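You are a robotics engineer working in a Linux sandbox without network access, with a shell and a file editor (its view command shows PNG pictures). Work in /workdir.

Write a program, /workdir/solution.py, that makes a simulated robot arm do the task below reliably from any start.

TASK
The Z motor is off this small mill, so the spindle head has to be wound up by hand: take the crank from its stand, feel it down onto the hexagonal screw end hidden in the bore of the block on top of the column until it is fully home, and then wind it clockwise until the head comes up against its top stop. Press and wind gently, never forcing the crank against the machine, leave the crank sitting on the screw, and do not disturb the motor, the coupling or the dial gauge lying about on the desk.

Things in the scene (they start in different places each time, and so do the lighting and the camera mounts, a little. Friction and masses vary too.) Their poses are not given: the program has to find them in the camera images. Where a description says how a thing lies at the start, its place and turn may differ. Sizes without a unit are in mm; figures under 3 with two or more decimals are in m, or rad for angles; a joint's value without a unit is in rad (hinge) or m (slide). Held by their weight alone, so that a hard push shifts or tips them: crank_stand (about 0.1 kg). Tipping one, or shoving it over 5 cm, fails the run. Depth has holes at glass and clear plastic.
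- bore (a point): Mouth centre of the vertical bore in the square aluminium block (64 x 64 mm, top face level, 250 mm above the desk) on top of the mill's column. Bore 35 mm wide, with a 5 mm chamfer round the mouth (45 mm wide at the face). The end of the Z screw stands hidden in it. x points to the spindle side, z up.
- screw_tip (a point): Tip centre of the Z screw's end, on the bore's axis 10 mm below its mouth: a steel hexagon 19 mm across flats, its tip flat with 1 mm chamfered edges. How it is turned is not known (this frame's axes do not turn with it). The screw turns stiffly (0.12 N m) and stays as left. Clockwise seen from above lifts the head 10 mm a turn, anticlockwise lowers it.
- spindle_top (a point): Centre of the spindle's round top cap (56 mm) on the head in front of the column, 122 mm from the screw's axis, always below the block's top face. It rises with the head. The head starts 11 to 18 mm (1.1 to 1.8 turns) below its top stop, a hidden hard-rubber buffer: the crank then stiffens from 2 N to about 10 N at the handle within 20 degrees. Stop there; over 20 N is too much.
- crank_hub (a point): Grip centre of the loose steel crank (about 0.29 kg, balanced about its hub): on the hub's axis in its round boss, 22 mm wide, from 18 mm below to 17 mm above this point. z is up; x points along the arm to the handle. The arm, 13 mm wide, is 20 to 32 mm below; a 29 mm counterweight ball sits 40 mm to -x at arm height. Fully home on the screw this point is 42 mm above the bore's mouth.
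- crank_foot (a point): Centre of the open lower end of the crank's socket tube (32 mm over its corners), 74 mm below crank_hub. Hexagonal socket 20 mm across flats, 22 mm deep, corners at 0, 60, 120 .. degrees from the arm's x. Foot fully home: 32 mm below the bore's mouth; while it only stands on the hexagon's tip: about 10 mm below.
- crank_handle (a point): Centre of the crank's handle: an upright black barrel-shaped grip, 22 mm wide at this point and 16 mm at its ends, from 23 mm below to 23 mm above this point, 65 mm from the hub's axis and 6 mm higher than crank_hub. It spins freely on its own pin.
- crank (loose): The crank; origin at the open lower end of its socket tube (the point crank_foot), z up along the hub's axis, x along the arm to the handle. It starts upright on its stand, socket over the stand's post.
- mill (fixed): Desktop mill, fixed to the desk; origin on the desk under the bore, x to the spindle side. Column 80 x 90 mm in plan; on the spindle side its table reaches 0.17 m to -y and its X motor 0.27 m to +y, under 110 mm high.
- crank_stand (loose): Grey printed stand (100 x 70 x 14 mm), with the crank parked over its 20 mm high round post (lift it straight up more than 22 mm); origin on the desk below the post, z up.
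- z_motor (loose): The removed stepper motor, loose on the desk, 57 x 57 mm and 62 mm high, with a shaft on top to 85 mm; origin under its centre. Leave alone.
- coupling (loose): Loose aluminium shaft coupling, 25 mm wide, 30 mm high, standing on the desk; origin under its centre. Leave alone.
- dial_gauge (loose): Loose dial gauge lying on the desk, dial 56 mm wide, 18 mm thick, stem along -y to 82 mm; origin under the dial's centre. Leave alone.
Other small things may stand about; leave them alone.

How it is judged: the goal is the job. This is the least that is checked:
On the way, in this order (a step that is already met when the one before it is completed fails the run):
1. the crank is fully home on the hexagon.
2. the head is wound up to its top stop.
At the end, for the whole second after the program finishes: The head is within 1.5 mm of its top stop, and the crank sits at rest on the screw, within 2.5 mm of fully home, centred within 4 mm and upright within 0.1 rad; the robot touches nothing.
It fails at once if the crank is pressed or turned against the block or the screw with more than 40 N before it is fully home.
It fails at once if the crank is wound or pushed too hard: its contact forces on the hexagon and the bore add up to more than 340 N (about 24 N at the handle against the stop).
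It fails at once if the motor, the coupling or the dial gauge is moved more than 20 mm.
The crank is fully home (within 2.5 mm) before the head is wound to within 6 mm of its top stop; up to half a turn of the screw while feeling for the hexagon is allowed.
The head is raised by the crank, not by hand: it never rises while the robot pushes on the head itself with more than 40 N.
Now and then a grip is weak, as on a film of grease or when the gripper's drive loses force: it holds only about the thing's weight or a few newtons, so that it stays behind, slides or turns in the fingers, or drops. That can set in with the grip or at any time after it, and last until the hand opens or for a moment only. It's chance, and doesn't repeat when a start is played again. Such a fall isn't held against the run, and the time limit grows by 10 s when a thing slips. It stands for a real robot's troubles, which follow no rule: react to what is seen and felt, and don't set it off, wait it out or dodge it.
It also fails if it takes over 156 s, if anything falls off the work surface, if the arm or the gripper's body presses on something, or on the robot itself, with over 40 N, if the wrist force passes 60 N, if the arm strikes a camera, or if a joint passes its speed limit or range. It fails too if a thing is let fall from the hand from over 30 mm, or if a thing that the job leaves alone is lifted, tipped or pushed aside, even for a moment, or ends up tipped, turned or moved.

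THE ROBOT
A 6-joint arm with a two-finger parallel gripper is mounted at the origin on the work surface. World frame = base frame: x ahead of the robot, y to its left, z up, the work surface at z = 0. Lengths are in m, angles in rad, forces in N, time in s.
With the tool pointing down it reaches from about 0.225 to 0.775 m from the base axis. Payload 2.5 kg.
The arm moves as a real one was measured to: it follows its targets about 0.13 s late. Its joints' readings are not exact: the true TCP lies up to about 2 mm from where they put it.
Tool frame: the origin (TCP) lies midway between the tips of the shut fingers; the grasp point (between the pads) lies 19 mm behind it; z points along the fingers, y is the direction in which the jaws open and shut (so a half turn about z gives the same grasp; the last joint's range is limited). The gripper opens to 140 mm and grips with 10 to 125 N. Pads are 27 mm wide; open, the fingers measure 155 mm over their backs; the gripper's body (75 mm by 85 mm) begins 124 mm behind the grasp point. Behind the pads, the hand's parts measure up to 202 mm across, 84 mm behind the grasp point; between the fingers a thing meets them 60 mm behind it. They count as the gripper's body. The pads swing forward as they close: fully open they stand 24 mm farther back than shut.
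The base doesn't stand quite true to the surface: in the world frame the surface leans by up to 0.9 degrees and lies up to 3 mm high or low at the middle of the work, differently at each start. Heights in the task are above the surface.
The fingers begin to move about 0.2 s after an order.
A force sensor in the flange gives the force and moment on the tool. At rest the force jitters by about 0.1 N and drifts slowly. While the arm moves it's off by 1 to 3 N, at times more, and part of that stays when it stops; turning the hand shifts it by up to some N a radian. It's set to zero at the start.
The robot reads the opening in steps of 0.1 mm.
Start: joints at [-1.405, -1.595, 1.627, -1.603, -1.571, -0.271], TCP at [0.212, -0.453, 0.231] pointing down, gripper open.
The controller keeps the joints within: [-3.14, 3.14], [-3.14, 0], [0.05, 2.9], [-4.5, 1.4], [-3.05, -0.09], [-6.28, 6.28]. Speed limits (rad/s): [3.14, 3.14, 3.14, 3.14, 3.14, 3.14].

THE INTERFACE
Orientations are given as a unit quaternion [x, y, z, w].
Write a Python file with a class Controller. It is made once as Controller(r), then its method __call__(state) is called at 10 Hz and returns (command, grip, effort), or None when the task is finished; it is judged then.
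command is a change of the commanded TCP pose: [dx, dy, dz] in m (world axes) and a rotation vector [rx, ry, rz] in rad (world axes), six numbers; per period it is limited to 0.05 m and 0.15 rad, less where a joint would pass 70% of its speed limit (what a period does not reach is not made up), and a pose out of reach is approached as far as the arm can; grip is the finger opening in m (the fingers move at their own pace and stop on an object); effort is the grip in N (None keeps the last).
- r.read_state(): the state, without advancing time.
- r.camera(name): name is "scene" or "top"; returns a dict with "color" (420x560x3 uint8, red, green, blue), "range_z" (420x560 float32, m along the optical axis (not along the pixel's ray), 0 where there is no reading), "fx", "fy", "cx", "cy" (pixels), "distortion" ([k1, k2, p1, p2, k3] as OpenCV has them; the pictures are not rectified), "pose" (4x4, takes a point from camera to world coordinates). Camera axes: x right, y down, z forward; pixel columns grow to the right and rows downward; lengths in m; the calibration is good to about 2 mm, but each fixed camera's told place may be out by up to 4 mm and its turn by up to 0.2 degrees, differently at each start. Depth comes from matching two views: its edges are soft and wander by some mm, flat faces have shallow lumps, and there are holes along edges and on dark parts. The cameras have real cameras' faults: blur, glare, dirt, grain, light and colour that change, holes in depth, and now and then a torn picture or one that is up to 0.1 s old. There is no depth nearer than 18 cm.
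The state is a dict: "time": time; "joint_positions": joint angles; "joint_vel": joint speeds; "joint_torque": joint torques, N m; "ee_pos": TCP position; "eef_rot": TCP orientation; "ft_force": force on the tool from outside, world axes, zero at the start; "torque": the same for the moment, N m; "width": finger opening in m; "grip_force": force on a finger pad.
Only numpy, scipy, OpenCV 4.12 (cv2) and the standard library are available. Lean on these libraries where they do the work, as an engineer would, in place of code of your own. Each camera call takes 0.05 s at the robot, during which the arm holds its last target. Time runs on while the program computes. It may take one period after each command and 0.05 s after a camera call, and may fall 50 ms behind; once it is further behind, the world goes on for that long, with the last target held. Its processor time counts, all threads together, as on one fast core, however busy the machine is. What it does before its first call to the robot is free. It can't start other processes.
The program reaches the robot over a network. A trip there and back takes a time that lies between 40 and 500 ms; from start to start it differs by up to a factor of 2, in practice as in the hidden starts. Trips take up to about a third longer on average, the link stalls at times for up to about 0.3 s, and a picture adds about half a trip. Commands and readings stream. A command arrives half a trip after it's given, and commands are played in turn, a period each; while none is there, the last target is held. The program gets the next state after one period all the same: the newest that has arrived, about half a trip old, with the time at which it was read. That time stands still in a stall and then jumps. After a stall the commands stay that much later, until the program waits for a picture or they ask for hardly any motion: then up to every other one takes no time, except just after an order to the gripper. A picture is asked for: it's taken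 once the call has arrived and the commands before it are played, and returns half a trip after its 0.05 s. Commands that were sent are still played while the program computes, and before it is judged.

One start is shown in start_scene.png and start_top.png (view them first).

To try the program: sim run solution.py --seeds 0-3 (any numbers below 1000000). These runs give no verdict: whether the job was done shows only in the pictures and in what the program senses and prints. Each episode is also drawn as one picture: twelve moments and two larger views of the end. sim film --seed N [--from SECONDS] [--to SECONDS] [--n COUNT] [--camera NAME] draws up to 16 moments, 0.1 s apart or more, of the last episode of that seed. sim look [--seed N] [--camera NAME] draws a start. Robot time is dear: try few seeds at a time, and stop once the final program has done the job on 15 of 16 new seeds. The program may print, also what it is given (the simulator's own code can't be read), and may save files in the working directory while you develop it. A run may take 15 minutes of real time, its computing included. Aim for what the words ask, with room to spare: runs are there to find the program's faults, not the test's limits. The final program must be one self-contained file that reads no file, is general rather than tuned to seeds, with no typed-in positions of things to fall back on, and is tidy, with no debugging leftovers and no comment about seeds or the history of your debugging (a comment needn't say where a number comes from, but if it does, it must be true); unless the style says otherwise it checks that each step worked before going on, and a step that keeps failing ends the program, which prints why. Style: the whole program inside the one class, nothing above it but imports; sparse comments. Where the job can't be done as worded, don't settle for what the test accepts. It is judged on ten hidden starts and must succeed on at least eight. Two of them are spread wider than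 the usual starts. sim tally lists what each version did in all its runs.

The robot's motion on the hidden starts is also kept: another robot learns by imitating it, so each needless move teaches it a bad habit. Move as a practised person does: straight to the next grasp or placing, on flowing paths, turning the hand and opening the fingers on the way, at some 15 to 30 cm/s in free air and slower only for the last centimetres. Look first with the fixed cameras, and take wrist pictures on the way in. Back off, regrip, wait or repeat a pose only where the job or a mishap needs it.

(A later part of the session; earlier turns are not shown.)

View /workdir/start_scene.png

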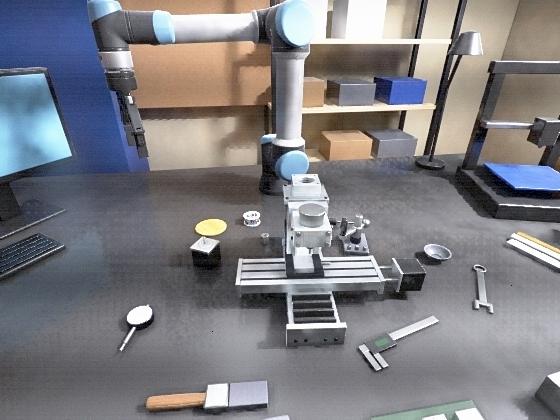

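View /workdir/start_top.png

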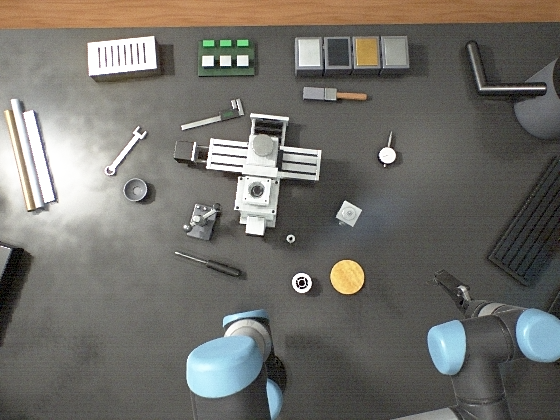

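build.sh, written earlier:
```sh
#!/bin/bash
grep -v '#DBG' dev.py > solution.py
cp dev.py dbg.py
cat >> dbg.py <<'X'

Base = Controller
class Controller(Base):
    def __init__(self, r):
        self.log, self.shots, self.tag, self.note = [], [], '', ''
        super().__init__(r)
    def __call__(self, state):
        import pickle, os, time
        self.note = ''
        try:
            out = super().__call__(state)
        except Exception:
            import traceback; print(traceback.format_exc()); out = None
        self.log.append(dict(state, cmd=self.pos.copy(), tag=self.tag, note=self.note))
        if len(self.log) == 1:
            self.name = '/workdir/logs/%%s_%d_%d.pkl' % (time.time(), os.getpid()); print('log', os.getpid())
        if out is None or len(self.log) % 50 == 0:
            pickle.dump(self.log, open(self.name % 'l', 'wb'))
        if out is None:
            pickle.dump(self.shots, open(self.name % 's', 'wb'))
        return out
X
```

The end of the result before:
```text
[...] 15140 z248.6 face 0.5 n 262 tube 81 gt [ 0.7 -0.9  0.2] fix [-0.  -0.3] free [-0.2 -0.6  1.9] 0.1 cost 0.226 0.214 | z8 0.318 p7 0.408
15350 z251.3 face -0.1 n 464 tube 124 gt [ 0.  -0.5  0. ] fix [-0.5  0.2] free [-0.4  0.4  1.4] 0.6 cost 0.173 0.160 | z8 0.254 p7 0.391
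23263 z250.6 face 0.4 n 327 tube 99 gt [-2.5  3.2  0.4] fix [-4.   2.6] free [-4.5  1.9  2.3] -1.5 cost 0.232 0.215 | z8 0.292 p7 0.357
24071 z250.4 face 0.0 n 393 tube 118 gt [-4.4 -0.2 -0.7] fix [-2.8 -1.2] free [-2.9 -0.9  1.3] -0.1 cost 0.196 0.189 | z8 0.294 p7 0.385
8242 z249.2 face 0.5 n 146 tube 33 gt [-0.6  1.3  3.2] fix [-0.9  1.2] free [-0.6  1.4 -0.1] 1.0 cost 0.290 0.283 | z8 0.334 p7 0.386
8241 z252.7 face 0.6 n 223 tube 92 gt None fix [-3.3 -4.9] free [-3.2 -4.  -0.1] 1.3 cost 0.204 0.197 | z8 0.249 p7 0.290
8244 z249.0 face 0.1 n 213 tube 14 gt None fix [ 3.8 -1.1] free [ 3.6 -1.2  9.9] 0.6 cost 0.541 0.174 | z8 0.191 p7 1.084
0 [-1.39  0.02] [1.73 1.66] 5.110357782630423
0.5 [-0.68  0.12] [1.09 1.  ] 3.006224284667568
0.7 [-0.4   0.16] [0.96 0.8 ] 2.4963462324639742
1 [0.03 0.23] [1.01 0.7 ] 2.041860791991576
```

```bash
cd /workdir && cat -n dev.py
```

```bash
cd /workdir && cat build.sh pk.py pn.py t10.py inj.txt; ls; sim tally | tail -30
```

```text
     1	import cv2
     2	import numpy as np
     3	from scipy import ndimage, optimize
     4	from scipy.spatial.transform import Rotation as Rot
     5	
     6	
     7	class Controller:
     8	    """Carries the crank by its hub, feels it onto the hexagon, then winds it by its handle."""
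     9	
    10	    UP = np.array([0., 0., 1.])
    11	    FLIP = Rot.from_rotvec([np.pi, 0, 0])
    12	    BLOCK = .25        # height of the bore's mouth
    13	    FOOT = .074        # hub above foot
    14	    THROW = .065       # hub to handle
    15	    HOME = .042        # hub above the mouth when fully home
    16	    TIP = .01          # hexagon's tip below the mouth
    17	    PITCH = .01        # rise of the head per turn
    18	    BITE = .011        # fingertips below the centre of what they hold
    19	    OPEN = .052
    20	    LEVER = .33        # force sensor to fingertips
    21	    SERVO = 15e3       # N/m by which the arm gives way
    22	
    23	    def __init__(self, r):
    24	        self.r = r
    25	        self.pos = self.rot = None
    26	        self.grip, self.effort = .14, 60.
    27	        self.recent, self.sent, self.delay = [], [], 6.
    28	        self.shift, self.stretch = {"top": 0., "scene": 0.}, {"top": 1., "scene": 1.}
    29	        self.wound, self.left_at, self.loosened = 0., None, False
    30	        self.job = self.run()
    31	
    32	    def __call__(self, state):
    33	        self.state = state
    34	        self.tcp, self.width = np.array(state["ee_pos"]), state["width"]
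    35	        self.tool = Rot.from_quat(state["eef_rot"])
    36	        self.recent = self.recent[-3:] + [np.r_[state["ft_force"], state["torque"]]]
    37	        if self.pos is None:
    38	            self.pos, self.rot = self.tcp, self.tool
    39	        self.time_link()
    40	        try:
    41	            pos, rot = next(self.job)
    42	        except StopIteration:
    43	            return None
    44	        command = np.r_[pos - self.pos, (rot * self.rot.inv()).as_rotvec()]
    45	        self.pos, self.rot = np.array(pos), rot
    46	        return command, self.grip, self.effort
    47	
    48	    # ---- the job: a RuntimeError is a mishap to recover from, a LookupError ends the program
    49	
    50	    def run(self):
    51	        try:
    52	            hub, turn = self.survey()
    53	            for _ in range(6):
    54	                try:
    55	                    yield from self.attempt(hub, turn)
    56	                    print(f"done: the head is at its top stop after {self.wound / 2 / np.pi:.2f} turns")
    57	                    return
    58	                except RuntimeError as why:
    59	                    print("looking again:", why)
    60	                    self.tag = 'recover'  #DBG
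    61	                hub, turn = yield from self.find_again()
    62	            print("stopped: too many mishaps")
    63	        except LookupError as why:
    64	            print("stopped:", why)
    65	
    66	    def attempt(self, hub, turn):
    67	        if abs(self.height(hub) - self.BLOCK - self.HOME) < .006:
    68	            yaw = self.yaw_of(turn)
    69	            self.tag = 'rego'  #DBG
    70	            yield from self.glide(self.route(self.handle_at(hub, yaw)), self.nearest_hand(yaw))
    71	        else:
    72	            yield from self.pick(hub, turn)
    73	            yield from self.carry()
    74	            hub, yaw = yield from self.seat()
    75	            self.tag = 'shift'  #DBG
    76	            self.grip = self.OPEN
    77	            yield from self.hold(3)
    78	            level = self.upright(self.yaw_of(self.rot)) * self.FLIP
    79	            yield from self.glide([self.handle_at(hub, yaw)], level, speed=.15)
    80	        yield from self.close(16.)
    81	        yield from self.wind(yaw)
    82	        self.tag = 'leave'  #DBG
    83	        yield from self.let_go()
    84	        view = self.look("scene")
    85	        crank = self.crank_on_block(view)
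    86	        print('end gap %.1f' % (self.head_gap(view) * 1e3))  #DBG
    87	        if crank is None or abs(self.height(crank[0]) - self.BLOCK - self.HOME) > .006:
    88	            raise RuntimeError("the crank is not seen sitting on the screw")
    89	        if self.head_gap(view) > .004:
    90	            raise RuntimeError("the head is not seen at its stop")
    91	
    92	    def survey(self):
    93	        for _ in range(4):
    94	            top, side = self.look("top", 2), self.look("scene")
    95	            # Depth may be a percent out in scale; the desk is known to lie close to z = 0.
    96	            levels = [self.fit_desk(view) @ [.5, 0, 1] for view in (top, side)]
    97	            level = .2 * sum(levels)
    98	            self.stretch["top"] *= (top["eye"][2] - level) / (top["eye"][2] - levels[0])
    99	            self.place(top)
   100	            self.desk = self.fit_desk(top)
   101	            self.lean = Rot.from_rotvec([self.desk[1], -self.desk[0], 0])
   102	            self.up = self.lean.apply(self.UP)
   103	            bore, crank = self.find_bore(top), self.find_crank(top)
   104	            if bore is None or crank is None:
   105	                continue
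   106	            cap, self.mill_yaw = self.find_cap(top, bore)
   107	            apart = self.block_from_side(side, bore + (levels[1] - level) * self.UP) - bore
   108	            if np.linalg.norm(apart) < .022:
   109	                break
   110	        else:
   111	            raise LookupError("the cameras do not show both the mill and the crank")
   112	        # Both cameras are a little out; they are made to agree on the bore, between their two readings.
   113	        shift = apart * [.45, .45, 0]
   114	        self.shift = {"top": shift, "scene": shift - apart}
   115	        self.bore, self.axis, self.cap = bore + shift, bore + shift, cap + shift
   116	        self.gaps = [self.head_gap(self.place(view)) for view in (top, side)]
   117	        print('survey', self.bore.round(3), (apart*1e3).round(1), crank[0].round(3), round(self.yaw_of(crank[1]), 2))  #DBG
   118	        return crank[0] + shift, crank[1]
   119	
   120	    def find_again(self):
   121	        if np.linalg.norm((self.pos - self.bore)[:2]) < .12:
   122	            yield from self.let_go()
   123	            for _ in range(2):
   124	                crank = self.crank_on_block(self.look("scene"))
   125	                if crank is not None:
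   126	                    return crank[0] + self.axis - self.bore, crank[1]
   127	        self.grip = self.OPEN
   128	        bearing = np.arctan2(self.picked[1], self.picked[0])
   129	        for away in np.maximum([bearing - .7, bearing - 1.4], -1.6):
   130	            aside = self.at_height(.42 * np.array([np.cos(away), np.sin(away), 0]), .37)
   131	            yield from self.glide([self.at_height(self.pos, max(self.height(self.pos), .35)), aside], blend=.08)
   132	            crank = self.find_crank(self.look("top", 2), (.088, self.FOOT))
   133	            if crank is not None:
   134	                return crank
   135	        raise LookupError("the crank is not standing upright anywhere; it has fallen over or is out of sight")
   136	
   137	    def pick(self, hub, turn):
   138	        rot = self.nearest_hand(self.yaw_of(turn))
   139	        self.picked = hub - self.BITE * self.up
   140	        self.grip = self.OPEN
   141	        self.tag = 'go'  #DBG
   142	        yield from self.glide(self.route(self.picked), rot, blend=.14)
   143	        self.tag = 'close'  #DBG
   144	        yield from self.close(60.)
   145	        self.held = rot.inv().apply(self.BITE * self.up), rot.inv() * self.upright(self.yaw_of(turn))
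   146	
   147	    def carry(self):
   148	        self.tag = 'carry'  #DBG
   149	        hover = self.over_bore()
   150	        corner = self.pos + self.up * (self.height(hover) + .03 - self.height(self.pos))
   151	        yield from self.hover([corner, hover] if self.height(self.pos) < self.BLOCK else [hover])
   152	
   153	    def hover(self, corners, remeasure=False):
   154	        """Stop over the bore and see how the crank hangs in the fingers."""
   155	        for pose in self.glide(corners, speed=.25, blend=.11, last=.008):
   156	            self.check_grip()
   157	            yield pose
   158	        for _ in range(3):
   159	            yield self.pos, self.rot
   160	            view = self.look("scene")
   161	            yield self.pos, self.rot
   162	            self.check_grip()
   163	            if remeasure:
   164	                view["points"] += self.bore - self.block_from_side(view, self.bore)
   165	            hub, turn = self.pos + self.rot.apply(self.held[0]), self.rot * self.held[1]
   166	            p = self.smooth_points(view, hub, .13)
   167	            q = self.rot.inv().apply(p - self.pos)
   168	            fingers = (abs(q[:, 0]) < .026) & (q[:, 2] < .007)
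   169	            crank = self.fit_crank(p[~fingers & (self.height(p) > self.BLOCK + .005)],
   170	                                   [(hub + slid * self.up, turn) for slid in np.arange(-.02, .016, .005)])
   171	            if crank is not None:
   172	                break
   173	        else:
   174	            raise LookupError("the crank is not seen in the fingers")
   175	        print('hover', ((crank[0] - hub) * 1e3).round(1), np.degrees((turn.inv() * crank[1]).as_rotvec()).round(1))  #DBG
   176	        self.gaps.append(self.head_gap(view))
   177	        offset = self.rot.inv().apply(crank[0] - self.pos)
   178	        # The jaws centre the hub, so an offset seen across them is the camera's error.
   179	        self.axis = self.bore - self.rot.apply([0, offset[1], 0])
   180	        self.held = offset * [1, 0, 1], self.rot.inv() * crank[1]
   181	        if crank[1].apply(self.UP) @ self.up < np.cos(.06):
   182	            pos, rot = self.hand_for(self.axis + .02 * self.up, self.crank_yaw())
   183	            yield from self.glide([pos], rot, .05)
   184	            yield from self.hold(int(self.delay) + 2)
   185	        self.tare()
   186	
   187	    def seat(self):
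   188	        for _ in range(4):
   189	            home = yield from self.feel_down()
   190	            if home is not None:
   191	                return home
   192	            print("landing the crank again: it has stuck or slipped")
   193	            self.tag = 'reland'  #DBG
   194	            yield from self.close(60., anew=True)
   195	            yield from self.hover([self.over_bore()], remeasure=True)
   196	        raise LookupError("the crank does not go onto the hexagon")
   197	
   198	    def feel_down(self):
   199	        """Lower the crank, turn it on the hexagon's tip until it drops, press it home; None if it will not."""
   200	        self.tag = 'seat'  #DBG
   201	        a0 = self.axis.copy()  #DBG
   202	        yaw, depth = self.crank_yaw(), (self.axis - self.foot(self.pos, self.rot)) @ self.up
   203	        tip, trail = None, []
   204	        step = rate = turned = rested = catches = 0
   205	        for _ in range(320):
   206	            self.check_grip()
   207	            foot = self.foot(self.tcp, self.tool)
   208	            force, twist = self.felt(foot)
   209	            sunk, load = (self.axis - foot) @ self.up, force[2]
   210	            if sunk < .006 and abs(load) < 1.5 and np.linalg.norm(force[:2]) < .6:
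   211	                self.zero[[2, 5]] += .1 * np.array([load, twist])
   212	            if tip is None and .006 < sunk < .024 and load > 4:
   213	                tip = sunk
   214	            # First touch may be down on the chamfers, so home is never expected deeper than drawn.
   215	            entered = sunk - (tip or self.TIP - .001)
   216	            to_home = .0215 - max(entered, sunk - self.TIP + .0005)
   217	            press = 14. if entered > .003 and to_home > .004 else 10.
   218	            room = np.clip(-entered, .002, .0035) if entered < .003 else np.clip(to_home, .0013, .0045)
   219	            trail = trail[-2:] + [(sunk, load)]
   220	            resting = len(trail) == 3 and min(f for _, f in trail) > .65 * press and sunk - trail[0][0] < .0004
   221	            rested = rested + 1 if resting and not rate else 0
   222	            weak = self.state["grip_force"] < .3 * self.effort
   223	            if sunk > .038 or (weak and sunk > .018):
   224	                raise RuntimeError("the crank slides in the fingers")
   225	            if resting and to_home < .004:
   226	                break
   227	            if (weak and sunk > .009) or (rested > 30 and sunk < .006) or turned > 1.5 or catches > 2:
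   228	                return None
   229	
   230	            # Turning ends when the socket drops or takes the screw along; any twist left is yielded to.
   231	            if rate:
   232	                searching = load > 5 and twist < .09
   233	                if twist >= .09:
   234	                    catches += 1
   235	                    self.wound += .15
   236	            elif not turned:
   237	                searching = resting and sunk > .006 and (abs(twist) < .03 or rested > 15)
   238	            else:
   239	                searching = rested > (self.delay + 4 if abs(twist) < .03 else 25)
   240	            rate = searching * .19 / (self.delay + .5)
   241	            turned += rate
   242	            yaw -= rate
   243	            if not searching and sunk > .006:
   244	                yaw += np.clip(.25 * self.yielding(twist, .016), -.008, .008)
   245	            self.axis[:2] += self.yielding(force[:2], .3) * (1.2e-4 if sunk < .006 else 5e-5)
   246	
   247	            # The target never leads the felt place by more than a gentle press, however late the readings are.
   248	            goal = sunk + max(room * (1 - max(load - 1, 0) / press), load / self.SERVO + (press - load) / 9e3)
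   249	            pace = room / (self.delay + .5)
   250	            if depth < -.002 and load < 5:
   251	                step = min(step + .002, max(.3 * (-.001 - depth), pace))
   252	                depth += step
   253	            elif goal > depth:
   254	                depth = min(goal, depth + pace)
   255	            elif load > press + 4:
   256	                depth = goal
   257	            self.note = 'sunk %.1f depth %.1f turned %.0f yaw %.1f f %s tw %.2f ax %s D %.1f' % (sunk * 1e3, depth * 1e3, np.degrees(turned), np.degrees(yaw), force.round(1), twist, ((self.axis - a0)[:2] * 1e3).round(1), self.delay)  #DBG
   258	            yield self.towards(*self.hand_for(self.axis - depth * self.up, yaw))
   259	        else:
   260	            return None
   261	        print('seated %.1f tip %.1f turned %.0f t %.1f D %.1f' % (sunk * 1e3, (tip or 0) * 1e3, np.degrees(turned), self.state['time'], self.delay), ((self.axis - a0) * 1e3).round(1), ((self.axis - self.bore) * 1e3).round(1))  #DBG
   262	        if abs(sunk - self.FOOT + self.HOME) > .003 or abs(self.held[0][2] + self.BITE) > .007:
< truncated lines 263-446 >
...on a point of the load, and twist about it; sideways force is read from the steadier moments."""
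   447	        w = self.recent[-1] - self.zero
   448	        x, y, z = point - self.tcp + self.tool.apply(self.LEVER * self.UP)
   449	        force = np.array([(w[4] + x * w[2]) / z, (y * w[2] - w[3]) / z, w[2]])
   450	        return force, w[5] - x * force[1] + y * force[0]
   451	
   452	    # ---- seeing
   453	
   454	    def look(self, name, count=1):
   455	        shots = [self.r.camera(name) for _ in range(count)]
   456	        self.shots.append((name, shots, self.pos, self.rot.as_quat()))  #DBG
   457	        c = shots[0]
   458	        z = np.stack([s["range_z"] for s in shots])
   459	        z = (z.sum(0) / np.maximum((z > 0).sum(0), 1)).astype(np.float32)
   460	        grey = np.mean([cv2.cvtColor(s["color"], cv2.COLOR_RGB2GRAY) for s in shots], 0)
   461	        grey = cv2.GaussianBlur(grey.astype(np.float32), (0, 0), .7)
   462	        K = np.array([[c["fx"], 0, c["cx"]], [0, c["fy"], c["cy"]], [0, 0, 1]])
   463	        v, u = np.indices(z.shape)
   464	        rays = np.stack([u, v, np.ones_like(u)], -1) @ np.linalg.inv(K).T
   465	        R = c["pose"][:3, :3]
   466	        return self.place(dict(name=name, K=K, R=R, told=c["pose"][:3, 3], read=z, rays=rays @ R.T,
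   467	                               slope=[cv2.Sobel(grey, cv2.CV_32F, i, 1 - i) / 8 for i in (1, 0)]))
   468	
   469	    def place(self, view):
   470	        """Put a view into the world with the present corrections for its camera."""
   471	        view["eye"] = view["told"] + self.shift[view["name"]]
   472	        view["z"] = view["read"] * np.float32(self.stretch[view["name"]])
   473	        view["points"] = view["eye"] + view["rays"] * view["z"][..., None]
   474	        return view
   475	
   476	    @staticmethod
   477	    def project(view, p):
   478	        q = (p - view["eye"]) @ (view["R"] @ view["K"].T)
   479	        return q[..., :2] / q[..., 2:], q[..., 2]
   480	
   481	    @staticmethod
   482	    def sample(image, uv, order=1):
   483	        return ndimage.map_coordinates(image, [uv[..., 1], uv[..., 0]], order=order)
   484	
   485	    @staticmethod
   486	    def grid(*axes):
   487	        return np.stack(np.meshgrid(*axes, indexing="ij"), -1).reshape(-1, len(axes))
   488	
   489	    @staticmethod
   490	    def ring(radius, z, n, x=0.):
   491	        a = np.arange(n) * 2 * np.pi / n
   492	        return np.c_[x + radius * np.cos(a), radius * np.sin(a), np.full(n, z)]
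   493	
   494	    @staticmethod
   495	    def smooth_points(view, centre, radius):
   496	        step = cv2.morphologyEx(view["z"], cv2.MORPH_GRADIENT, np.ones((3, 3), np.uint8))
   497	        p = view["points"][(step < .025) & (view["z"] > 0)]
   498	        return p[np.linalg.norm(p - centre, axis=1) < radius]
   499	
   500	    @staticmethod
   501	    def fit_desk(view):
   502	        p = view["points"][::3, ::3][view["z"][::3, ::3] > 0]
   503	        p = p[(abs(p[:, 2]) < .03) & (abs(p[:, 0] - .5) < .35) & (abs(p[:, 1]) < .5)]
   504	        A, keep = np.c_[p[:, :2], np.ones(len(p))], slice(None)
   505	        for band in (.01, .006, .004, .004, .004):
   506	            plane = np.linalg.lstsq(A[keep], p[keep, 2], rcond=None)[0]
   507	            keep = abs(A @ plane - p[:, 2]) < band
   508	        return plane
   509	
   510	    def height(self, p):
   511	        return p[..., 2] - p[..., :2] @ self.desk[:2] - self.desk[2]
   512	
   513	    def at_height(self, p, h):
   514	        return p + np.multiply.outer(h - self.height(p), self.UP)
   515	
   516	    def upright(self, yaw):
   517	        return self.lean * Rot.from_rotvec(np.multiply.outer(yaw, self.UP))
   518	
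   519	    def spots(self, view, low, high, h, cell):
   520	        """Places at height h within reach, wherever something between low and high is seen."""
   521	        p = view["points"][view["z"] > 0]
   522	        reach, level = np.hypot(p[:, 0], p[:, 1]), self.height(p)
   523	        p = p[(level > low) & (level < high) & (reach > .22) & (reach < .8) & (p[:, 0] > 0)]
   524	        cells = np.unique(np.round(p[:, :2] / cell), axis=0) * cell
   525	        return self.at_height(np.c_[cells, np.zeros(len(cells))], h)
   526	
   527	    def match(self, view, places, yaws, solid, empty):
   528	        """The place and yaw at which the depth picture best shows these surface points and empty points."""
   529	        if not len(places):
   530	            return None, None, np.inf
   531	        shape = np.vstack([solid, empty]) @ self.upright(yaws).as_matrix().transpose(0, 2, 1)
   532	        uv, z = self.project(view, places[:, None, None] + shape)
   533	        seen = self.sample(view["z"], uv, 0)
   534	        gap, n = (seen - z) / .02, len(solid)
   535	        miss = np.concatenate([abs(gap[..., :n]), 1 - gap[..., n:]], -1).clip(0, 1)
   536	        cost = np.average(np.where(seen > 0, miss, .4), -1, np.where(seen > 0, 1, .4))
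   537	        i, j = np.unravel_index(cost.argmin(), cost.shape)
   538	        return places[i], yaws[j], cost[i, j]
   539	
   540	    def contrast(self, view, points, normals):
   541	        uv = self.project(view, points)[0]
   542	        across = self.project(view, points + .001 * normals)[0] - uv
   543	        across /= np.linalg.norm(across, axis=-1, keepdims=True) + 1e-9
   544	        return np.tanh(sum(self.sample(view["slope"][i], uv) * across[..., i] for i in (0, 1)) / 22)
   545	
   546	    def find_bore(self, view):
   547	        solid = np.vstack([self.ring(.027, 0, 12), self.ring(.004, -.01, 4)])
   548	        empty = np.vstack([self.ring(.052, 0, 12), self.ring(.012, .008, 4)])
   549	        bore, _, cost = self.match(view, self.spots(view, .225, .26, self.BLOCK, .003), np.zeros(1), solid, empty)
   550	        print('bore cost %.2f' % cost, end=' ')  #DBG
   551	        if cost > .26:
   552	            return None
   553	        rim = self.lean.apply(self.ring(.0225, 0, 48))
   554	        rough = bore
   555	        for step, n in ((.001, 8), (.00025, 4)):
   556	            s = np.arange(-n, n + 1) * step
   557	            places = self.at_height(bore + self.grid(s, s, [0]), self.BLOCK)
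   558	            score = self.contrast(view, places[:, None] + rim, rim / .0225).mean(1)
   559	            bore = places[(score - 1e3 * ((places - rough) ** 2).sum(1)).argmax()]
   560	        return bore
   561	
   562	    def find_cap(self, view, bore):
   563	        places = bore - np.outer(np.arange(0, .04, .002), self.up)
   564	        at, yaw, _ = self.match(view, places, np.radians(np.arange(0, 360, 2)),
   565	                                self.ring(.02, 0, 12, .122), self.ring(.037, 0, 12, .122))
   566	        return at + self.upright(yaw).apply([.122, 0, 0]), yaw
   567	
   568	    def head_gap(self, view):
   569	        """How far the head stands below its stop, where its cap is seen about 1 mm below the block's face."""
   570	        def level(centre, inner, outer):
   571	            p = self.smooth_points(view, centre, .04)
   572	            r = np.linalg.norm((p - centre)[:, :2], axis=1)
   573	            h = self.height(p[(r >= inner) & (r < outer) & (abs(p - centre)[:, 2] < .007 + .02 * (inner == 0))])
   574	            return np.median(h) if len(h) > 5 else self.BLOCK
   575	        return level(self.bore, .024, .03) - level(self.cap, 0, .018) - .001
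   576	
   577	    def block_from_side(self, view, bore):
   578	        """The bore's mouth as the side camera has it: from the block's faces, then from its edges."""
   579	        turn, bore = self.upright(self.mill_yaw), bore.copy()
   580	        for _ in range(2):
   581	            p = turn.inv().apply(self.smooth_points(view, bore, .062) - bore)
   582	            p = p[p[:, 2] > -.02]
   583	
   584	            def gaps(x):
   585	                q = p - x
   586	                d = np.c_[abs(q[:, :2]) - .032, q[:, 2]]
   587	                return np.r_[self.box_distance(d) * (np.hypot(q[:, 0], q[:, 1]) > .025) / .001, x / .02]
   588	            bore += turn.apply(optimize.least_squares(gaps, np.zeros(3), loss="soft_l1", x_scale=.001, max_nfev=25).x)
   589	        ray = view["eye"] - bore
   590	        side = np.cross(self.UP, ray) / np.hypot(*ray[:2])
   591	        points = turn.apply(self.grid(np.linspace(-.028, .028, 9), [-.032, .032], [0]))
   592	        corners = turn.apply(self.grid([-.032, .032], [-.032, .032], [0]))
   593	        for s in (-1, 1):
   594	            corner = corners[(s * corners @ side).argmax()]
   595	            points = np.vstack([points, corner - np.outer(np.linspace(.003, .022, 6), self.up)])
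   596	        places = bore + np.outer(np.arange(-20, 21) * .0003, side)
   597	        return places[abs(self.contrast(view, places[:, None] + points, side)).mean(1).argmax()]
   598	
   599	    def find_crank(self, view, heights=(.088,)):
   600	        """Hub and turn of the crank standing upright with its hub at one of these heights, or None."""
   601	        solid = np.array([[0, 0, 14], [4, 0, 12], [-4, 0, 12], [65, 0, 24], [65, 3, 20], [65, -3, 20],
   602	                          [28, 0, -22], [36, 0, -22], [44, 0, -22],
   603	                          [-40, 0, -12], [-40, 6, -14], [-40, -6, -14], [-46, 0, -14]]) / 1e3
   604	        beside = ((-60, 16), (-40, 26), (0, 30), (30, 18), (45, 18), (70, 26))
   605	        empty = np.array([[x, s * y, -30] for s in (-1, 1) for x, y in beside]
   606	                         + [[-66, 0, -30], [92, 0, -20], [33, 0, 5]]) / 1e3
   607	        places = np.vstack([self.spots(view, h, h + .027, h, .005) for h in heights])
   608	        hub, yaw, _ = self.match(view, places, np.radians(np.arange(0, 360, 10)), solid, empty)
   609	        if hub is None:
   610	            return None
   611	        s = np.arange(-4, 5)
   612	        hub, yaw, cost = self.match(view, hub + self.grid(s, s, [0]) * .0015, yaw + s * .035, solid, empty)
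   613	        print('crank cost %.2f' % cost, end=' ')  #DBG
   614	        if cost > .27:
   615	            return None
   616	        points, normals = self.crank_outline(self.upright(yaw).inv().apply(view["eye"] - hub))
   617	        rough, rough_yaw = hub, yaw
   618	        for step, n in ((.0012, 5), (.0004, 3)):
   619	            s = np.arange(-n, n + 1) * step
   620	            g = self.grid(s, s, s / .045)
   621	            hubs, yaws = hub + g * [1, 1, 0], yaw + g[:, 2]
   622	            R = self.upright(yaws).as_matrix().transpose(0, 2, 1)
   623	            score = abs(self.contrast(view, hubs[:, None] + points @ R, normals @ R)).mean(1)
   624	            best = (score - 1e3 * ((hubs - rough) ** 2).sum(1) - 4 * (yaws - rough_yaw) ** 2).argmax()
   625	            hub, yaw = hubs[best], yaws[best]
   626	        return hub, self.upright(yaw)
   627	
   628	    def crank_on_block(self, view):
   629	        p = self.smooth_points(view, self.bore + .05 * self.up, .1)
   630	        level = self.height(p) - self.BLOCK
   631	        p = p[(level > .008) & (level < .1)]
   632	        guesses = [(self.bore + h * self.up, self.upright(yaw))
   633	                   for h in (self.HOME, self.FOOT - self.TIP) for yaw in np.radians(np.arange(0, 360, 15))]
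   634	        return self.fit_crank(p, guesses)
   635	
   636	    def crank_outline(self, toward):
   637	        """Outline points about the hub and their normals, seen from a direction in the crank's own axes."""
   638	        toward = toward / np.linalg.norm(toward)
   639	        side = np.cross(self.UP, toward) / np.hypot(*toward[:2])
   640	        circle = self.ring(1, 0, 20)
   641	        disc = circle[:, :1] * side + circle[:, 1:2] * np.cross(toward, side)
   642	        disc, far = disc[disc[:, 0] < .7], circle[circle @ toward < 0]
   643	        parts = [([-.04, 0, -.026] + .0145 * disc, disc), ([0, 0, .017] + .0105 * circle, circle),
   644	                 ([self.THROW, 0, .029] + .008 * far, far)]
   645	        z = np.linspace(-.014, .014, 5)[:, None]
   646	        for s in (-1, 1):
   647	            across = np.tile(s * side, (5, 1))
   648	            parts += [(self.grid(np.linspace(.022, .05, 7), [s * .005], [-.022 if s * toward[1] < 0 else -.028]),
   649	                       np.tile([0, s, 0], (7, 1))),
   650	                      (z * self.UP + .011 * across, across),
   651	                      ([self.THROW, 0, .006] + z * self.UP + (.011 - 5.7 * z ** 2) * across, across)]
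   652	        return [np.vstack(a) for a in zip(*parts)]
   653	
   654	    @staticmethod
   655	    def box_distance(d):
   656	        return np.linalg.norm(d.clip(0), axis=-1) + d.max(-1).clip(None, 0)
   657	
   658	    def crank_distance(self, q):
   659	        def rod(x, radius, low, high):
   660	            return self.box_distance(np.stack([np.hypot(q[..., 0] - x, q[..., 1]) - radius,
   661	                                               np.maximum(low - q[..., 2], q[..., 2] - high)], -1))
   662	        level = q - [0, 0, -.026]
   663	        arm = np.linalg.norm(level - q[..., :1].clip(-.04, self.THROW) * [1, 0, 0], axis=-1) - .006
   664	        ball = np.linalg.norm(level - [-.04, 0, 0], axis=-1) - .0145
   665	        barrel = .011 - 5.7 * (q[..., 2] - .006).clip(-.023, .023) ** 2
   666	        return np.min([rod(0, .015, -self.FOOT, -.018), rod(0, .011, -.018, .017), arm, ball,
   667	                       rod(self.THROW, barrel, -.018, .031), rod(self.THROW, .009, -.032, -.018)], 0)
   668	
   669	    def fit_crank(self, p, guesses):
   670	        """Hub and turn of the crank that these points show, refined from the best guess; None if they show none."""
   671	        if len(p) < 60:
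   672	            return None
   673	        misses = [abs(self.crank_distance((p - at) @ to.as_matrix())).clip(0, .01).sum() for at, to in guesses]
   674	        hub, turn = guesses[np.argmin(misses)]
   675	
   676	        def pose(x):
   677	            return hub + x[:3], turn * Rot.from_rotvec(x[3:])
   678	
   679	        def gaps(x, slack):
   680	            at, to = pose(x)
   681	            # Soft depth puts round surfaces about 1 mm too far in.
   682	            return np.r_[(self.crank_distance((p - at) @ to.as_matrix()) + .001) / .002, 3 * x / slack]
   683	        # The pads let the crank tip only along its arm; that is believed if it is more than depth can fake.
   684	        for tilt in (.05, .0005):
   685	            slack = np.array([.01, .01, .02, .0005, tilt, .15])
   686	            fit = optimize.least_squares(gaps, np.zeros(6), loss="soft_l1", x_scale=slack, max_nfev=25, args=(slack,))
   687	            if abs(fit.x[4]) > .035:
   688	                break
   689	        print('fit n %d share %.2f' % (len(p), np.mean(abs(fit.fun[:-6]) < 2)), ((pose(fit.x)[0] - self.bore) * 1e3).round(1), np.degrees(fit.x[3:]).round(1), end=' ')  #DBG
   690	        return pose(fit.x) if np.mean(abs(fit.fun[:-6]) < 2) > .7 else None
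```

```text
#!/bin/bash
grep -v '#DBG' dev.py > solution.py
cp dev.py dbg.py
cat >> dbg.py <<'X'

Base = Controller
class Controller(Base):
    def __init__(self, r):
        self.log, self.shots, self.tag, self.note = [], [], '', ''
        super().__init__(r)
    def __call__(self, state):
        import pickle, os, time
        self.note = ''
        try:
            out = super().__call__(state)
        except Exception:
            import traceback; print(traceback.format_exc()); out = None
        self.log.append(dict(state, cmd=self.pos.copy(), tag=self.tag, note=self.note))
        if len(self.log) == 1:
            self.name = '/workdir/logs/%%s_%d_%d.pkl' % (time.time(), os.getpid()); print('log', os.getpid())
        if out is None or len(self.log) % 50 == 0:
            pickle.dump(self.log, open(self.name % 'l', 'wb'))
        if out is None:
            pickle.dump(self.shots, open(self.name % 's', 'wb'))
        return out
X
import pickle,sys,glob,numpy as np,itertools,re
for pid in sys.argv[1:]:
    L=pickle.load(open(sorted(glob.glob('logs/l_*_%s.pkl'%pid))[-1],'rb'));o=[]
    idx=0;F0=np.zeros(3)
    for t,g in itertools.groupby(L,key=lambda s:s['tag']):
        g=list(g)
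        if t in('close','seat'): F0=g[0]['ft_force']
        if t=='wind': F0=L[idx-4]['ft_force']
        d=np.array([s['ft_force']-F0 for s in g]);idx+=len(g)
        x=''
        if t=='wind': x=' rad %.1f'%max(abs(float(re.search(r'rad (\S+)',s['note'])[1])) for s in g if s['note'])
        o.append('%s %.1fs xy%.0f z%.0f%s'%(t,len(g)/10,np.hypot(d[:,0],d[:,1]).max(),abs(d[:,2]).max(),x))
    print(pid,' | '.join(o))
import pickle,sys,glob,numpy as np
np.set_printoptions(precision=2,suppress=True,linewidth=200,sign=' ',floatmode='fixed')
L=pickle.load(open(sorted(glob.glob('logs/l_*_%s.pkl'%sys.argv[1]))[-1],'rb'))
st=int(sys.argv[2]);tags=sys.argv[3:]
for i,s in enumerate(L):
    if i%st==0 and (not tags or s['tag'] in tags):
        print(i,'%.1f'%s['time'],s['tag'],s['note'],'F%s'%s['ft_force'].round(1),'Mz%.2f w%.1f'%(s['torque'][2],s['width']*1e3))
from t4 import *
from scipy import optimize
G=pickle.load(open('gt.pkl','rb'))+[(8241,None),(8244,None)]
def fit(c,p,hub,turn,slack):
    def gaps(x): return np.r_[(c.crank_distance((p-hub-x[:3])@(turn*Rot.from_rotvec(x[3:])).as_matrix())+.001)/.002,3*x/slack]
    f=optimize.least_squares(gaps,np.zeros(6),loss='soft_l1',x_scale=slack,max_nfev=25);return f.x,f.cost/len(p)
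E=[]
for pid,g in G:
    c,sh=load(pid);h0,t0=c.find_crank(c.look('top',2));scs=[x for x in sh if x[0]=='scene'];n,shots,pos,q=scs[1]
    c.r.q['scene']=[scs[0][1][0],shots[0]];v0=c.look('scene');v=c.look('scene');rot=Rot.from_quat(q)
    t=c.upright(c.mill_yaw);Q=t.inv().apply(c.smooth_points(v0,c.bore,.06)-c.bore)
    face=(abs(Q[:,:2]).max(1)<.028)&(np.hypot(Q[:,0],Q[:,1])>.024)&(Q[:,2]>-.016)
    hub=c.bore+.1*c.up;pos2=pos.copy();p=c.smooth_points(v,hub,.13);qq=rot.inv().apply(p-(hub-.011*c.up));p=p[~((abs(qq[:,0])<.026)&(qq[:,2]<.007))&(c.height(p)>.255)]
    x0,c0=fit(c,p,hub,t0,np.array([.01,.01,.0003,.0005,.0005,.15]));x1,c1=fit(c,p,hub,t0,np.array([.01,.01,.02,.0005,.05,.15]))
    x2,c2=fit(c,p,hub+.008*c.up,t0,np.array([.01,.01,.0003,.0005,.0005,.15]));x3,c3=fit(c,p,hub,t0*Rot.from_rotvec([0,.12,0]),np.array([.01,.01,.0003,.0005,.0005,.15]))
    Lq=t0.inv().apply(p-hub);tube=((Lq[:,2]<-.035)&(abs(Lq[:,0])<.025)).sum()
    print(pid,'z%.1f face %.1f n %d tube %d'%(c.bore[2]*1e3,np.median(Q[face,2])*1e3,len(p),tube),'gt',None if g is None else (g-[0,0,.026])*1e3,'fix',x0[:2]*1e3,'free',x1[:3]*1e3,'%.1f'%np.degrees(x1[4]),'cost %.3f %.3f | z8 %.3f p7 %.3f'%(c0,c1,c2,c3))
    if g is not None: E.append(np.r_[g[:2],x0[:2]]*1e3)
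E=np.array(E);np.set_printoptions(precision=2)
for w in (0,.5,.7,1): d=E[:,:2]-w*E[:,2:];print(w,d.mean(0),d.std(0),np.linalg.norm(d,axis=1).max())

Base2 = Controller
class Controller(Base2):
    n = None; fired = False
    def __call__(self, state):
        out = super().__call__(state)
        if out is None: return None
        cmd, grip, eff = out
        if self.n is None and (WHEN):
            self.n = 0; print('INJECT', state['time'])
        if self.n is not None and not self.fired:
            self.n += 1
            if grip > 0 or self.n > LEN: self.fired = True
            else: grip = .0235
        return cmd, grip, eff
all.txt
an.py
build.sh
data
dbg.py
dev.py
e1.py
grab.py
gt.pkl
gt.py
inj.txt
inj_A.py
inj_B.py
inj_B2.py
inj_C.py
inj_D.py
inj_E.py
inj_F.py
logs
mot1.py
o.txt
per.py
pics
pk.py
pl.py
pn.py
solution.py
start_scene.png
start_top.png
t1.py
t10.py
t2.py
t3.py
t4.py
t5.py
t6.py
t7.py
t8.py
t9.py
v.py
v2.py
v3.py
v4.py
v5.py
versions 1-4: 14 runs
version 5, dbg.py: 4 runs, on seeds 2,6-8; peak wrist force 22 N, highest fall 0 mm, largest shift of a thing to be left alone 0 mm
version 6, dbg.py: 8 runs, on seeds 9-16; peak wrist force 32 N, highest fall 0 mm, largest shift of a thing to be left alone 0 mm
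version 7, inj_A.py: 1 runs, on seeds 10; peak wrist force 12 N, highest fall 3 mm, largest shift of a thing to be left alone 0 mm
version 8, inj_B.py: 1 runs, on seeds 11; peak wrist force 16 N, highest fall 0 mm, largest shift of a thing to be left alone 0 mm
version 9, inj_C.py: 1 runs, on seeds 14; peak wrist force 11 N, highest fall 0 mm, largest shift of a thing to be left alone 1 mm
version 10, inj_D.py: 1 runs, on seeds 7; peak wrist force 12 N, highest fall 0 mm, largest shift of a thing to be left alone 0 mm
version 11, inj_B2.py: 2 runs, on seeds 11,13; peak wrist force 42 N, highest fall 8 mm, largest shift of a thing to be left alone 0 mm
version 12, inj_E.py: 1 runs, on seeds 12; peak wrist force 5 N, highest fall 109 mm, largest shift of a thing to be left alone 0 mm
version 13, inj_E.py: 1 runs, on seeds 12; peak wrist force 21 N, highest fall 0 mm, largest shift of a thing to be left alone 0 mm
version 14, inj_F.py: 1 runs, on seeds 15; peak wrist force 12 N, highest fall 0 mm, largest shift of a thing to be left alone 0 mm
version 15, solution.py: 8 runs, on seeds 100-107; peak wrist force 33 N, highest fall 97 mm, largest shift of a thing to be left alone 0 mm
version 16, dbg.py: 3 runs, on seeds 100,102,107; peak wrist force 33 N, highest fall 184 mm, largest shift of a thing to be left alone 8 mm
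The program as it stands hasn't run.
```

```bash
cd /workdir && sed -n 260,450p dev.py
```

```text
            return None
        print('seated %.1f tip %.1f turned %.0f t %.1f D %.1f' % (sunk * 1e3, (tip or 0) * 1e3, np.degrees(turned), self.state['time'], self.delay), ((self.axis - a0) * 1e3).round(1), ((self.axis - self.bore) * 1e3).round(1))  #DBG
        if abs(sunk - self.FOOT + self.HOME) > .003 or abs(self.held[0][2] + self.BITE) > .007:
            raise RuntimeError("the crank may have slid in the fingers, so its depth is in doubt")
        return foot + self.FOOT * self.up, yaw

    def wind(self, yaw):
        """Carry the handle round clockwise until the stop is felt."""
        self.tag = 'wind'  #DBG
        plane = self.lean.as_matrix()[:, :2]
        origin = self.pos - self.upright(yaw).apply([self.THROW, 0, 0])
        circle, doubt = np.array([0, 0, self.THROW]), np.diag([.002, .002, .0004]) ** 2
        # Angles from the start: where the cameras expect the stop, and how far the way can be taken as free.
        expected = 2 * np.pi * np.mean(self.gaps[:3]) / self.PITCH
        free = np.clip(expected - 1.3, 2 * np.pi * 1.05, 2 * np.pi * 1.6)
        if self.left_at is not None:
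            # After a slip the crank has stayed behind the hand.
            self.wound -= self.wrap(yaw - self.left_at - 1.5) + 1.4
        start, rate, drags = yaw + self.wound, 0., []
        while self.wound < 2 * np.pi * 2.1:
            self.check_grip()
            arm = (self.tcp - origin) @ plane - circle[:2]
            out = arm / np.linalg.norm(arm)
            lag = self.wrap(np.arctan2(out[1], out[0]) - yaw)
            force = self.felt(self.tcp + self.BITE * self.up)[0]
            drag, radial = force[:2] @ [-out[1], out[0]], force[:2] @ out
            drags = drags[-24:] + [drag]
            if min(drags[-2:]) > 8:
                print('stop turns %.3f expected %.3f drag %.1f t %.1f' % ((self.wound - lag) / 2 / np.pi, expected / 2 / np.pi, drag, self.state['time']), (circle * 1e3).round(1))  #DBG
                return
            if max(abs(radial), abs(force[2])) > 16:
                raise RuntimeError("the handle binds")
            if len(drags) == 25 and max(drags) < .8:
                raise RuntimeError("the crank turns without taking the screw along")

            # Kalman filter for the handle's circle: a radial load tells how far off it the hand is.
            strained = abs(radial) > 7
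            doubt += np.diag([1, 1, .03]) * (6e-4 if strained else 6e-5) ** 2
            h = np.r_[out, 1]
            gain = doubt @ h / (h @ doubt @ h + .001 ** 2)
            circle += gain * (np.linalg.norm(arm) + radial / 9e3 - circle[2])
            doubt -= np.outer(gain, h @ doubt)

            # The stop is stiff: near it the target leads the felt angle only by what a gentle push allows.
            lead = np.interp(expected - self.wound, [.55, 1.], [.11, .16])
            creep = lead / (self.delay + .3)
            if self.wound < free + .1 and drag < 6.5:
                pace = np.sqrt(creep ** 2 + .025 * max(free - self.wound - rate, 0))
                rate = min(rate + .025, .05 if strained else .16, pace)
            else:
                rate = np.clip(lead * np.interp(drag, [4, 9], [1, .25]) - lag, 0, creep)
            yaw -= rate
            self.wound, self.left_at = start - yaw, yaw
            # The arm cuts the corners of a circle, the more the faster it goes.
            radius = circle[2] * (1 + .55 * rate ** 2)
            self.note = 'wound %.1f lag %.1f rate %.3f drag %.1f rad %.1f c %s D %.1f' % (np.degrees(self.wound), np.degrees(lag), rate, drag, radial, (circle * 1e3).round(1), self.delay)  #DBG
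            yield origin + plane @ (circle[:2] + radius * np.array([np.cos(yaw), np.sin(yaw)])), self.rot
        self.wound = free
        raise RuntimeError("the stop was not felt")

    def let_go(self):
        self.grip = self.OPEN
        rise = self.BLOCK + .125 - self.height(self.pos)
        if rise > .005:
            yield from self.hold(3)
            yield from self.glide([self.pos + rise * self.up], speed=.2, last=.03)

    # ---- moving and feeling

    @staticmethod
    def wrap(angle):
        return (angle + np.pi) % (2 * np.pi) - np.pi

    @staticmethod
    def yaw_of(turn):
        x = turn.apply([1, 0, 0])
        return np.arctan2(x[1], x[0])

    @staticmethod
    def yielding(force, dead):
        size = np.linalg.norm(force)
        return force * np.clip(size - dead, 0, 6) / max(size, 1e-9)

    def time_link(self):
        """Track by how many periods the readings trail the commands."""
        self.sent = [self.pos] + self.sent[:14]
        steps = np.linalg.norm(np.diff(self.sent, axis=0), axis=1)
        if len(steps) == 14 and steps.min() > .004:
            age = np.linalg.norm(np.array(self.sent) - self.tcp, axis=1).argmin()
            self.delay += .15 * (age + 1 - self.delay)

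    def nearest_hand(self, yaw):
        return min((self.upright(yaw + a) * self.FLIP for a in (0, np.pi)),
                   key=lambda rot: (rot * self.rot.inv()).magnitude())

    def crank_yaw(self):
        return self.yaw_of(self.rot * self.held[1])

    def foot(self, pos, rot):
        return pos + rot.apply(self.held[0] - self.FOOT * self.held[1].apply(self.UP))

    def hand_for(self, foot, yaw):
        rot = self.upright(yaw) * self.held[1].inv()
        return foot + self.FOOT * self.up - rot.apply(self.held[0]), rot

    def over_bore(self):
        return self.hand_for(self.axis + .026 * self.up, self.crank_yaw())[0]

    def handle_at(self, hub, yaw):
        return hub + self.upright(yaw).apply([self.THROW, 0, .006 - self.BITE])

    def towards(self, pos, rot):
        """The pose asked for, or a short step on the way to it."""
        move, turn = pos - self.pos, (rot * self.rot.inv()).as_rotvec()
        share = 1 / max(1, np.linalg.norm(move[:2]) / .0025, np.linalg.norm(turn) / .06)
        return self.pos + move * [share, share, 1], Rot.from_rotvec(turn * share) * self.rot

    def route(self, goal):
        """Corners of a way for the empty hand that clears the mill and the base and comes down on the goal."""
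        line = np.linspace(self.pos, goal, 50)
        near = np.min([np.linalg.norm((line - p)[:, :2], axis=1) for p in (self.bore, self.cap)], 0) < .15
        reach = np.linalg.norm(line[:, :2], axis=1)
        clear = max(self.BLOCK + .06 if near.any() else 0, self.height(goal) + .12)
        corners = [self.at_height(goal, clear), goal]
        i = max(near.argmax() - 4, 0) if near.any() else reach.argmin()
        if 0 < i < 40 and (near.any() or reach[i] < .3):
            corners.insert(0, self.at_height(line[i] * max(1, .34 / reach[i]), clear))
        return corners

    def glide(self, corners, rot=None, speed=.28, blend=.05, last=.02):
        """Poses along a path with rounded corners, the hand turning on the way."""
        corners = [self.pos] + list(corners)
        path, u = [corners[0]], np.linspace(0, 1, 20)[:, None]
        for a, b, c in zip(corners, corners[1:], corners[2:]):
            p, q = (b + (e - b) * min(.6 if e is corners[-1] else .5, blend / (np.linalg.norm(e - b) + 1e-9))
                    for e in (a, c))
            path += list((1 - u) ** 2 * p + 2 * u * (1 - u) * b + u ** 2 * q)
        path = np.array(path + [corners[-1]])
        along = np.r_[0, np.cumsum(np.linalg.norm(np.diff(path, axis=0), axis=1))]
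        length, start = along[-1], self.rot
        turn = np.zeros(3) if rot is None else (rot * start.inv()).as_rotvec()
        turning = max(length - .07, .3 * length)
        speed = min(speed, .85 * turning / (np.linalg.norm(turn) + 1e-9))
        done = v = 0
        while done < length:
            v = min(v + .05, speed, np.sqrt(last ** 2 + .6 * max(length - done - .003, 0)) * .9)
            done = min(done + .1 * v, length)
            f = min(done / turning, 1)
            yield (np.array([np.interp(done, along, x) for x in path.T]),
                   Rot.from_rotvec(turn * f * f * (3 - 2 * f)) * start)

    def hold(self, periods):
        for _ in range(periods):
            yield self.pos, self.rot

    def close(self, effort, anew=False):
        """Shut the fingers; a grip is renewed with them still close enough to keep the crank from toppling."""
        for _ in range(4):
            if anew:
                self.grip = .033
                yield from self.hold(4)
            self.grip, self.effort = 0., effort
            opened, shut = False, 0
            for i in range(35):
                if self.width > self.OPEN - .003:
                    self.tare()
                yield self.pos, self.rot
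                opened = opened or self.width > .031 or i > 15
                shut += opened and self.width < .03
                if shut > 5 or (shut and self.state["grip_force"] > .7 * effort):
                    break
            self.check_grip()
            if self.state["grip_force"] > .5 * effort:
                return
            print("gripping again: the grip is weak")
            anew = True
        raise RuntimeError("the gripper does not grip")

    def check_grip(self):
        if not .012 < self.width < .03:
            raise RuntimeError("the crank is not in the fingers")

    def tare(self):
        self.zero = np.mean(self.recent[-2:], 0)

    def felt(self, point):
        """Force on a point of the load, and twist about it; sideways force is read from the steadier moments."""
        w = self.recent[-1] - self.zero
        x, y, z = point - self.tcp + self.tool.apply(self.LEVER * self.UP)
        force = np.array([(w[4] + x * w[2]) / z, (y * w[2] - w[3]) / z, w[2]])
        return force, w[5] - x * force[1] + y * force[0]
```

```bash
cd /workdir && python3 - <<'E'
s=open('dev.py').read()
def rep(a,b):
    global s
    assert s.count(a)==1,(s.count(a),a)
    s=s.replace(a,b)
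rep("self.wound, self.left_at, self.loosened = 0., None, False","self.wound, self.left_at = 0., None")
rep("""            hub, turn = self.pos + self.rot.apply(self.held[0]), self.rot * self.held[1]
            p = self.smooth_points(view, hub, .13)
            q = self.rot.inv().apply(p - self.pos)
            fingers = (abs(q[:, 0]) < .026) & (q[:, 2] < .007)
            crank = self.fit_crank(p[~fingers & (self.height(p) > self.BLOCK + .005)],
                                   [(hub + slid * self.up, turn) for slid in np.arange(-.02, .016, .005)])
            if crank is not None:
""","""            crank = self.crank_in_hand(view, .02 if remeasure else .04)
            if crank is not None:
""")
rep("""        print('hover', ((crank[0] - hub) * 1e3).round(1), np.degrees((turn.inv() * crank[1]).as_rotvec()).round(1))  #DBG
""","""        print('hover', ((crank[0] - self.pos - self.rot.apply(self.held[0])) * 1e3).round(1), np.degrees(((self.rot * self.held[1]).inv() * crank[1]).as_rotvec()).round(1))  #DBG
""")
rep("""            yield from self.close(60., anew=True)
            yield from self.hover""","""            if self.state["grip_force"] < .5 * self.effort:
                yield from self.close(60., anew=True)
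            yield from self.hover""")
rep("""            if tip is None and .006 < sunk < .024 and load > 4:
""","""            if tip is None and load > 4 and (.003 if rested > 12 else .006) < sunk < .024:
""")
rep("if resting and to_home < .004:","if resting and to_home < .006:")
rep("(rested > 30 and sunk < .006)","(rested > 30 and tip is None)")
rep("searching = resting and sunk > .006 and (abs","searching = resting and tip is not None and (abs")
rep("if abs(sunk - self.FOOT + self.HOME) > .003 or abs(self.held[0][2] + self.BITE) > .007:","if not -.003 < sunk - self.FOOT + self.HOME < .004 or abs(self.held[0][2] + self.BITE) > .007:")
rep("""        return self.fit_crank(p, guesses)
""","""        return self.fit_crank(p, guesses, .02)[0]

    def crank_in_hand(self, view, margin):
        \"\"\"The crank counts as having slid or tipped between the pads only if that fits the picture clearly better.\"\"\"
        hub, turn = self.pos + self.rot.apply(self.held[0]), self.rot * self.held[1]
        p = self.smooth_points(view, hub, .13)
        q = self.rot.inv().apply(p - self.pos)
        fingers = (abs(q[:, 0]) < .026) & (q[:, 2] < .007)
        p = p[~fingers & (self.height(p) > self.BLOCK + .005)]
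        slid = [(hub + by * self.up, turn) for by in np.arange(-.02, .016, .005)]
        fits = [self.fit_crank(p, [(hub, turn)]), self.fit_crank(p, slid, .02), self.fit_crank(p, slid, .02, .05)]
        print('costs', np.round([f[1] for f in fits], 3), end=' ')  #DBG
        return fits[np.argmin([misfit + i * margin for i, (_, misfit) in enumerate(fits)])][0]
""")
i=s.index("    def fit_crank(")
s=s[:i]+'''    def fit_crank(self, p, guesses, slide=.0003, tilt=.0005):
        """Hub and turn of the crank these points show (or None), refined from the best guess, and the misfit."""
        if len(p) < 60:
            return None, np.inf
        misses = [abs(self.crank_distance((p - at) @ to.as_matrix())).clip(0, .01).sum() for at, to in guesses]
        hub, turn = guesses[np.argmin(misses)]
        slack = np.array([.01, .01, slide, .0005, tilt, .15])

        def pose(x):
            return hub + x[:3], turn * Rot.from_rotvec(x[3:])

        def gaps(x):
            at, to = pose(x)
            # Soft depth puts round surfaces about 1 mm too far in.
            return np.r_[(self.crank_distance((p - at) @ to.as_matrix()) + .001) / .002, 3 * x / slack]
        fit = optimize.least_squares(gaps, np.zeros(6), loss="soft_l1", x_scale=slack, max_nfev=25)
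        return (pose(fit.x), fit.cost / len(p)) if np.mean(abs(fit.fun[:-6]) < 2) > .7 else (None, np.inf)
'''
open('dev.py','w').write(s)
E
./build.sh; awk 'length>120' solution.py; sim run dbg.py --seeds 100,102,107 | tee o.txt; python3 pk.py $(awk '$1=="log"{print $2}' o.txt)
```

```text
seed 100: ran (46.68 s, 0.12 s of it while the program computed)
  peaks (forces smoothed over 0.04 s; joint_speed as a share of its limit): {'wrist_N': 12.76, 'joint_speed': 0.35}
  printed:
    bore cost 0.11 crank cost 0.12 survey [0.467 0.014 0.253] [ 1.6  7.3 -2.2] [ 0.527 -0.384  0.091] 1.51
    log 11948
    costs [0.164 0.163 0.163] hover [-2.7 -1.7 -0. ] [ 0.   0.  -1.1]
    seated 31.8 tip 0.0 turned 0 t 22.2 D 8.1 [0.1 0.5 0. ] [ 2.7  0.4 -0. ]
    stop turns 1.465 expected 1.412 drag 8.9 t 43.0 [ 0.5 -0.4 65.1]
    end gap -0.4
    done: the head is at its top stop after 1.47 turns
seed 102: ran (55.62 s, 0.14 s of it while the program computed)
  peaks (forces smoothed over 0.04 s; joint_speed as a share of its limit): {'wrist_N': 14.21, 'joint_speed': 0.48}
  printed:
    bore cost 0.08 crank cost 0.13 survey [ 0.424 -0.073  0.249] [-5.4 -5.2 -3. ] [0.441 0.165 0.09 ] 0.69
    log 11946
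    costs [0.287 0.291 0.289] hover [-1.3 -0.2  0. ] [-0.   0.   1.6]
    landing the crank again: it has stuck or slipped
    costs [0.219 0.216 0.214] hover [-1.1 -0.5 -0. ] [-0.  -0.   0.8]
    seated 31.4 tip 9.9 turned 19 t 33.2 D 6.4 [ 0.1 -0.8  0. ] [ 0.1 -0.8  0. ]
    stop turns 1.802 expected 1.726 drag 9.8 t 52.2 [ 0.2 -1.  65.2]
    end gap 1.7
    done: the head is at its top stop after 1.81 turns
seed 107: ran (41.22 s)
  peaks (forces smoothed over 0.04 s; joint_speed as a share of its limit): {'wrist_N': 10.79, 'joint_speed': 0.22}
  printed:
    bore cost 0.13 crank cost 0.09 survey [ 0.522 -0.078  0.249] [ 1.5  3.2 -2.9] [ 0.478 -0.372  0.09 ] -0.21
    log 11947
    costs [0.207 0.194 0.189] hover [ 0.2 -0.3 -0. ] [-0.  0. -2.]
    seated 31.3 tip 0.0 turned 0 t 21.5 D 7.9 [2.8 0.1 0. ] [ 2.8  0.4 -0. ]
    stop turns 1.505 expected 1.554 drag 8.8 t 37.5 [-0.4  1.  65.5]
    end gap 2.6
    done: the head is at its top stop after 1.51 turns
seed 100 drawn, picture: /workdir/pics/film_49_100.png
seed 102 drawn, picture: /workdir/pics/film_49_102.png
seed 107 drawn, picture: /workdir/pics/film_49_107.png
3 run
11948 go 2.3s xy2 z2 | close 1.1s xy2 z1 | carry 3.7s xy3 z5 | seat 11.8s xy2 z9 | shift 2.1s xy3 z16 | wind 18.7s xy7 z3 rad 2.9 | leave 1.3s xy11 z1
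11946 go 3.8s xy3 z2 | close 0.8s xy1 z1 | carry 3.0s xy2 z5 | seat 10.9s xy2 z16 | reland 1.1s xy3 z12 | seat 10.8s xy4 z15 | shift 1.9s xy4 z16 | wind 17.1s xy7 z3 rad 2.9 | leave 1.3s xy11 z5
11947 go 2.1s xy4 z1 | close 1.0s xy1 z1 | carry 3.3s xy3 z5 | seat 12.0s xy3 z10 | shift 2.1s xy3 z14 | wind 13.9s xy7 z6 rad 4.2 | leave 1.3s xy10 z4
```

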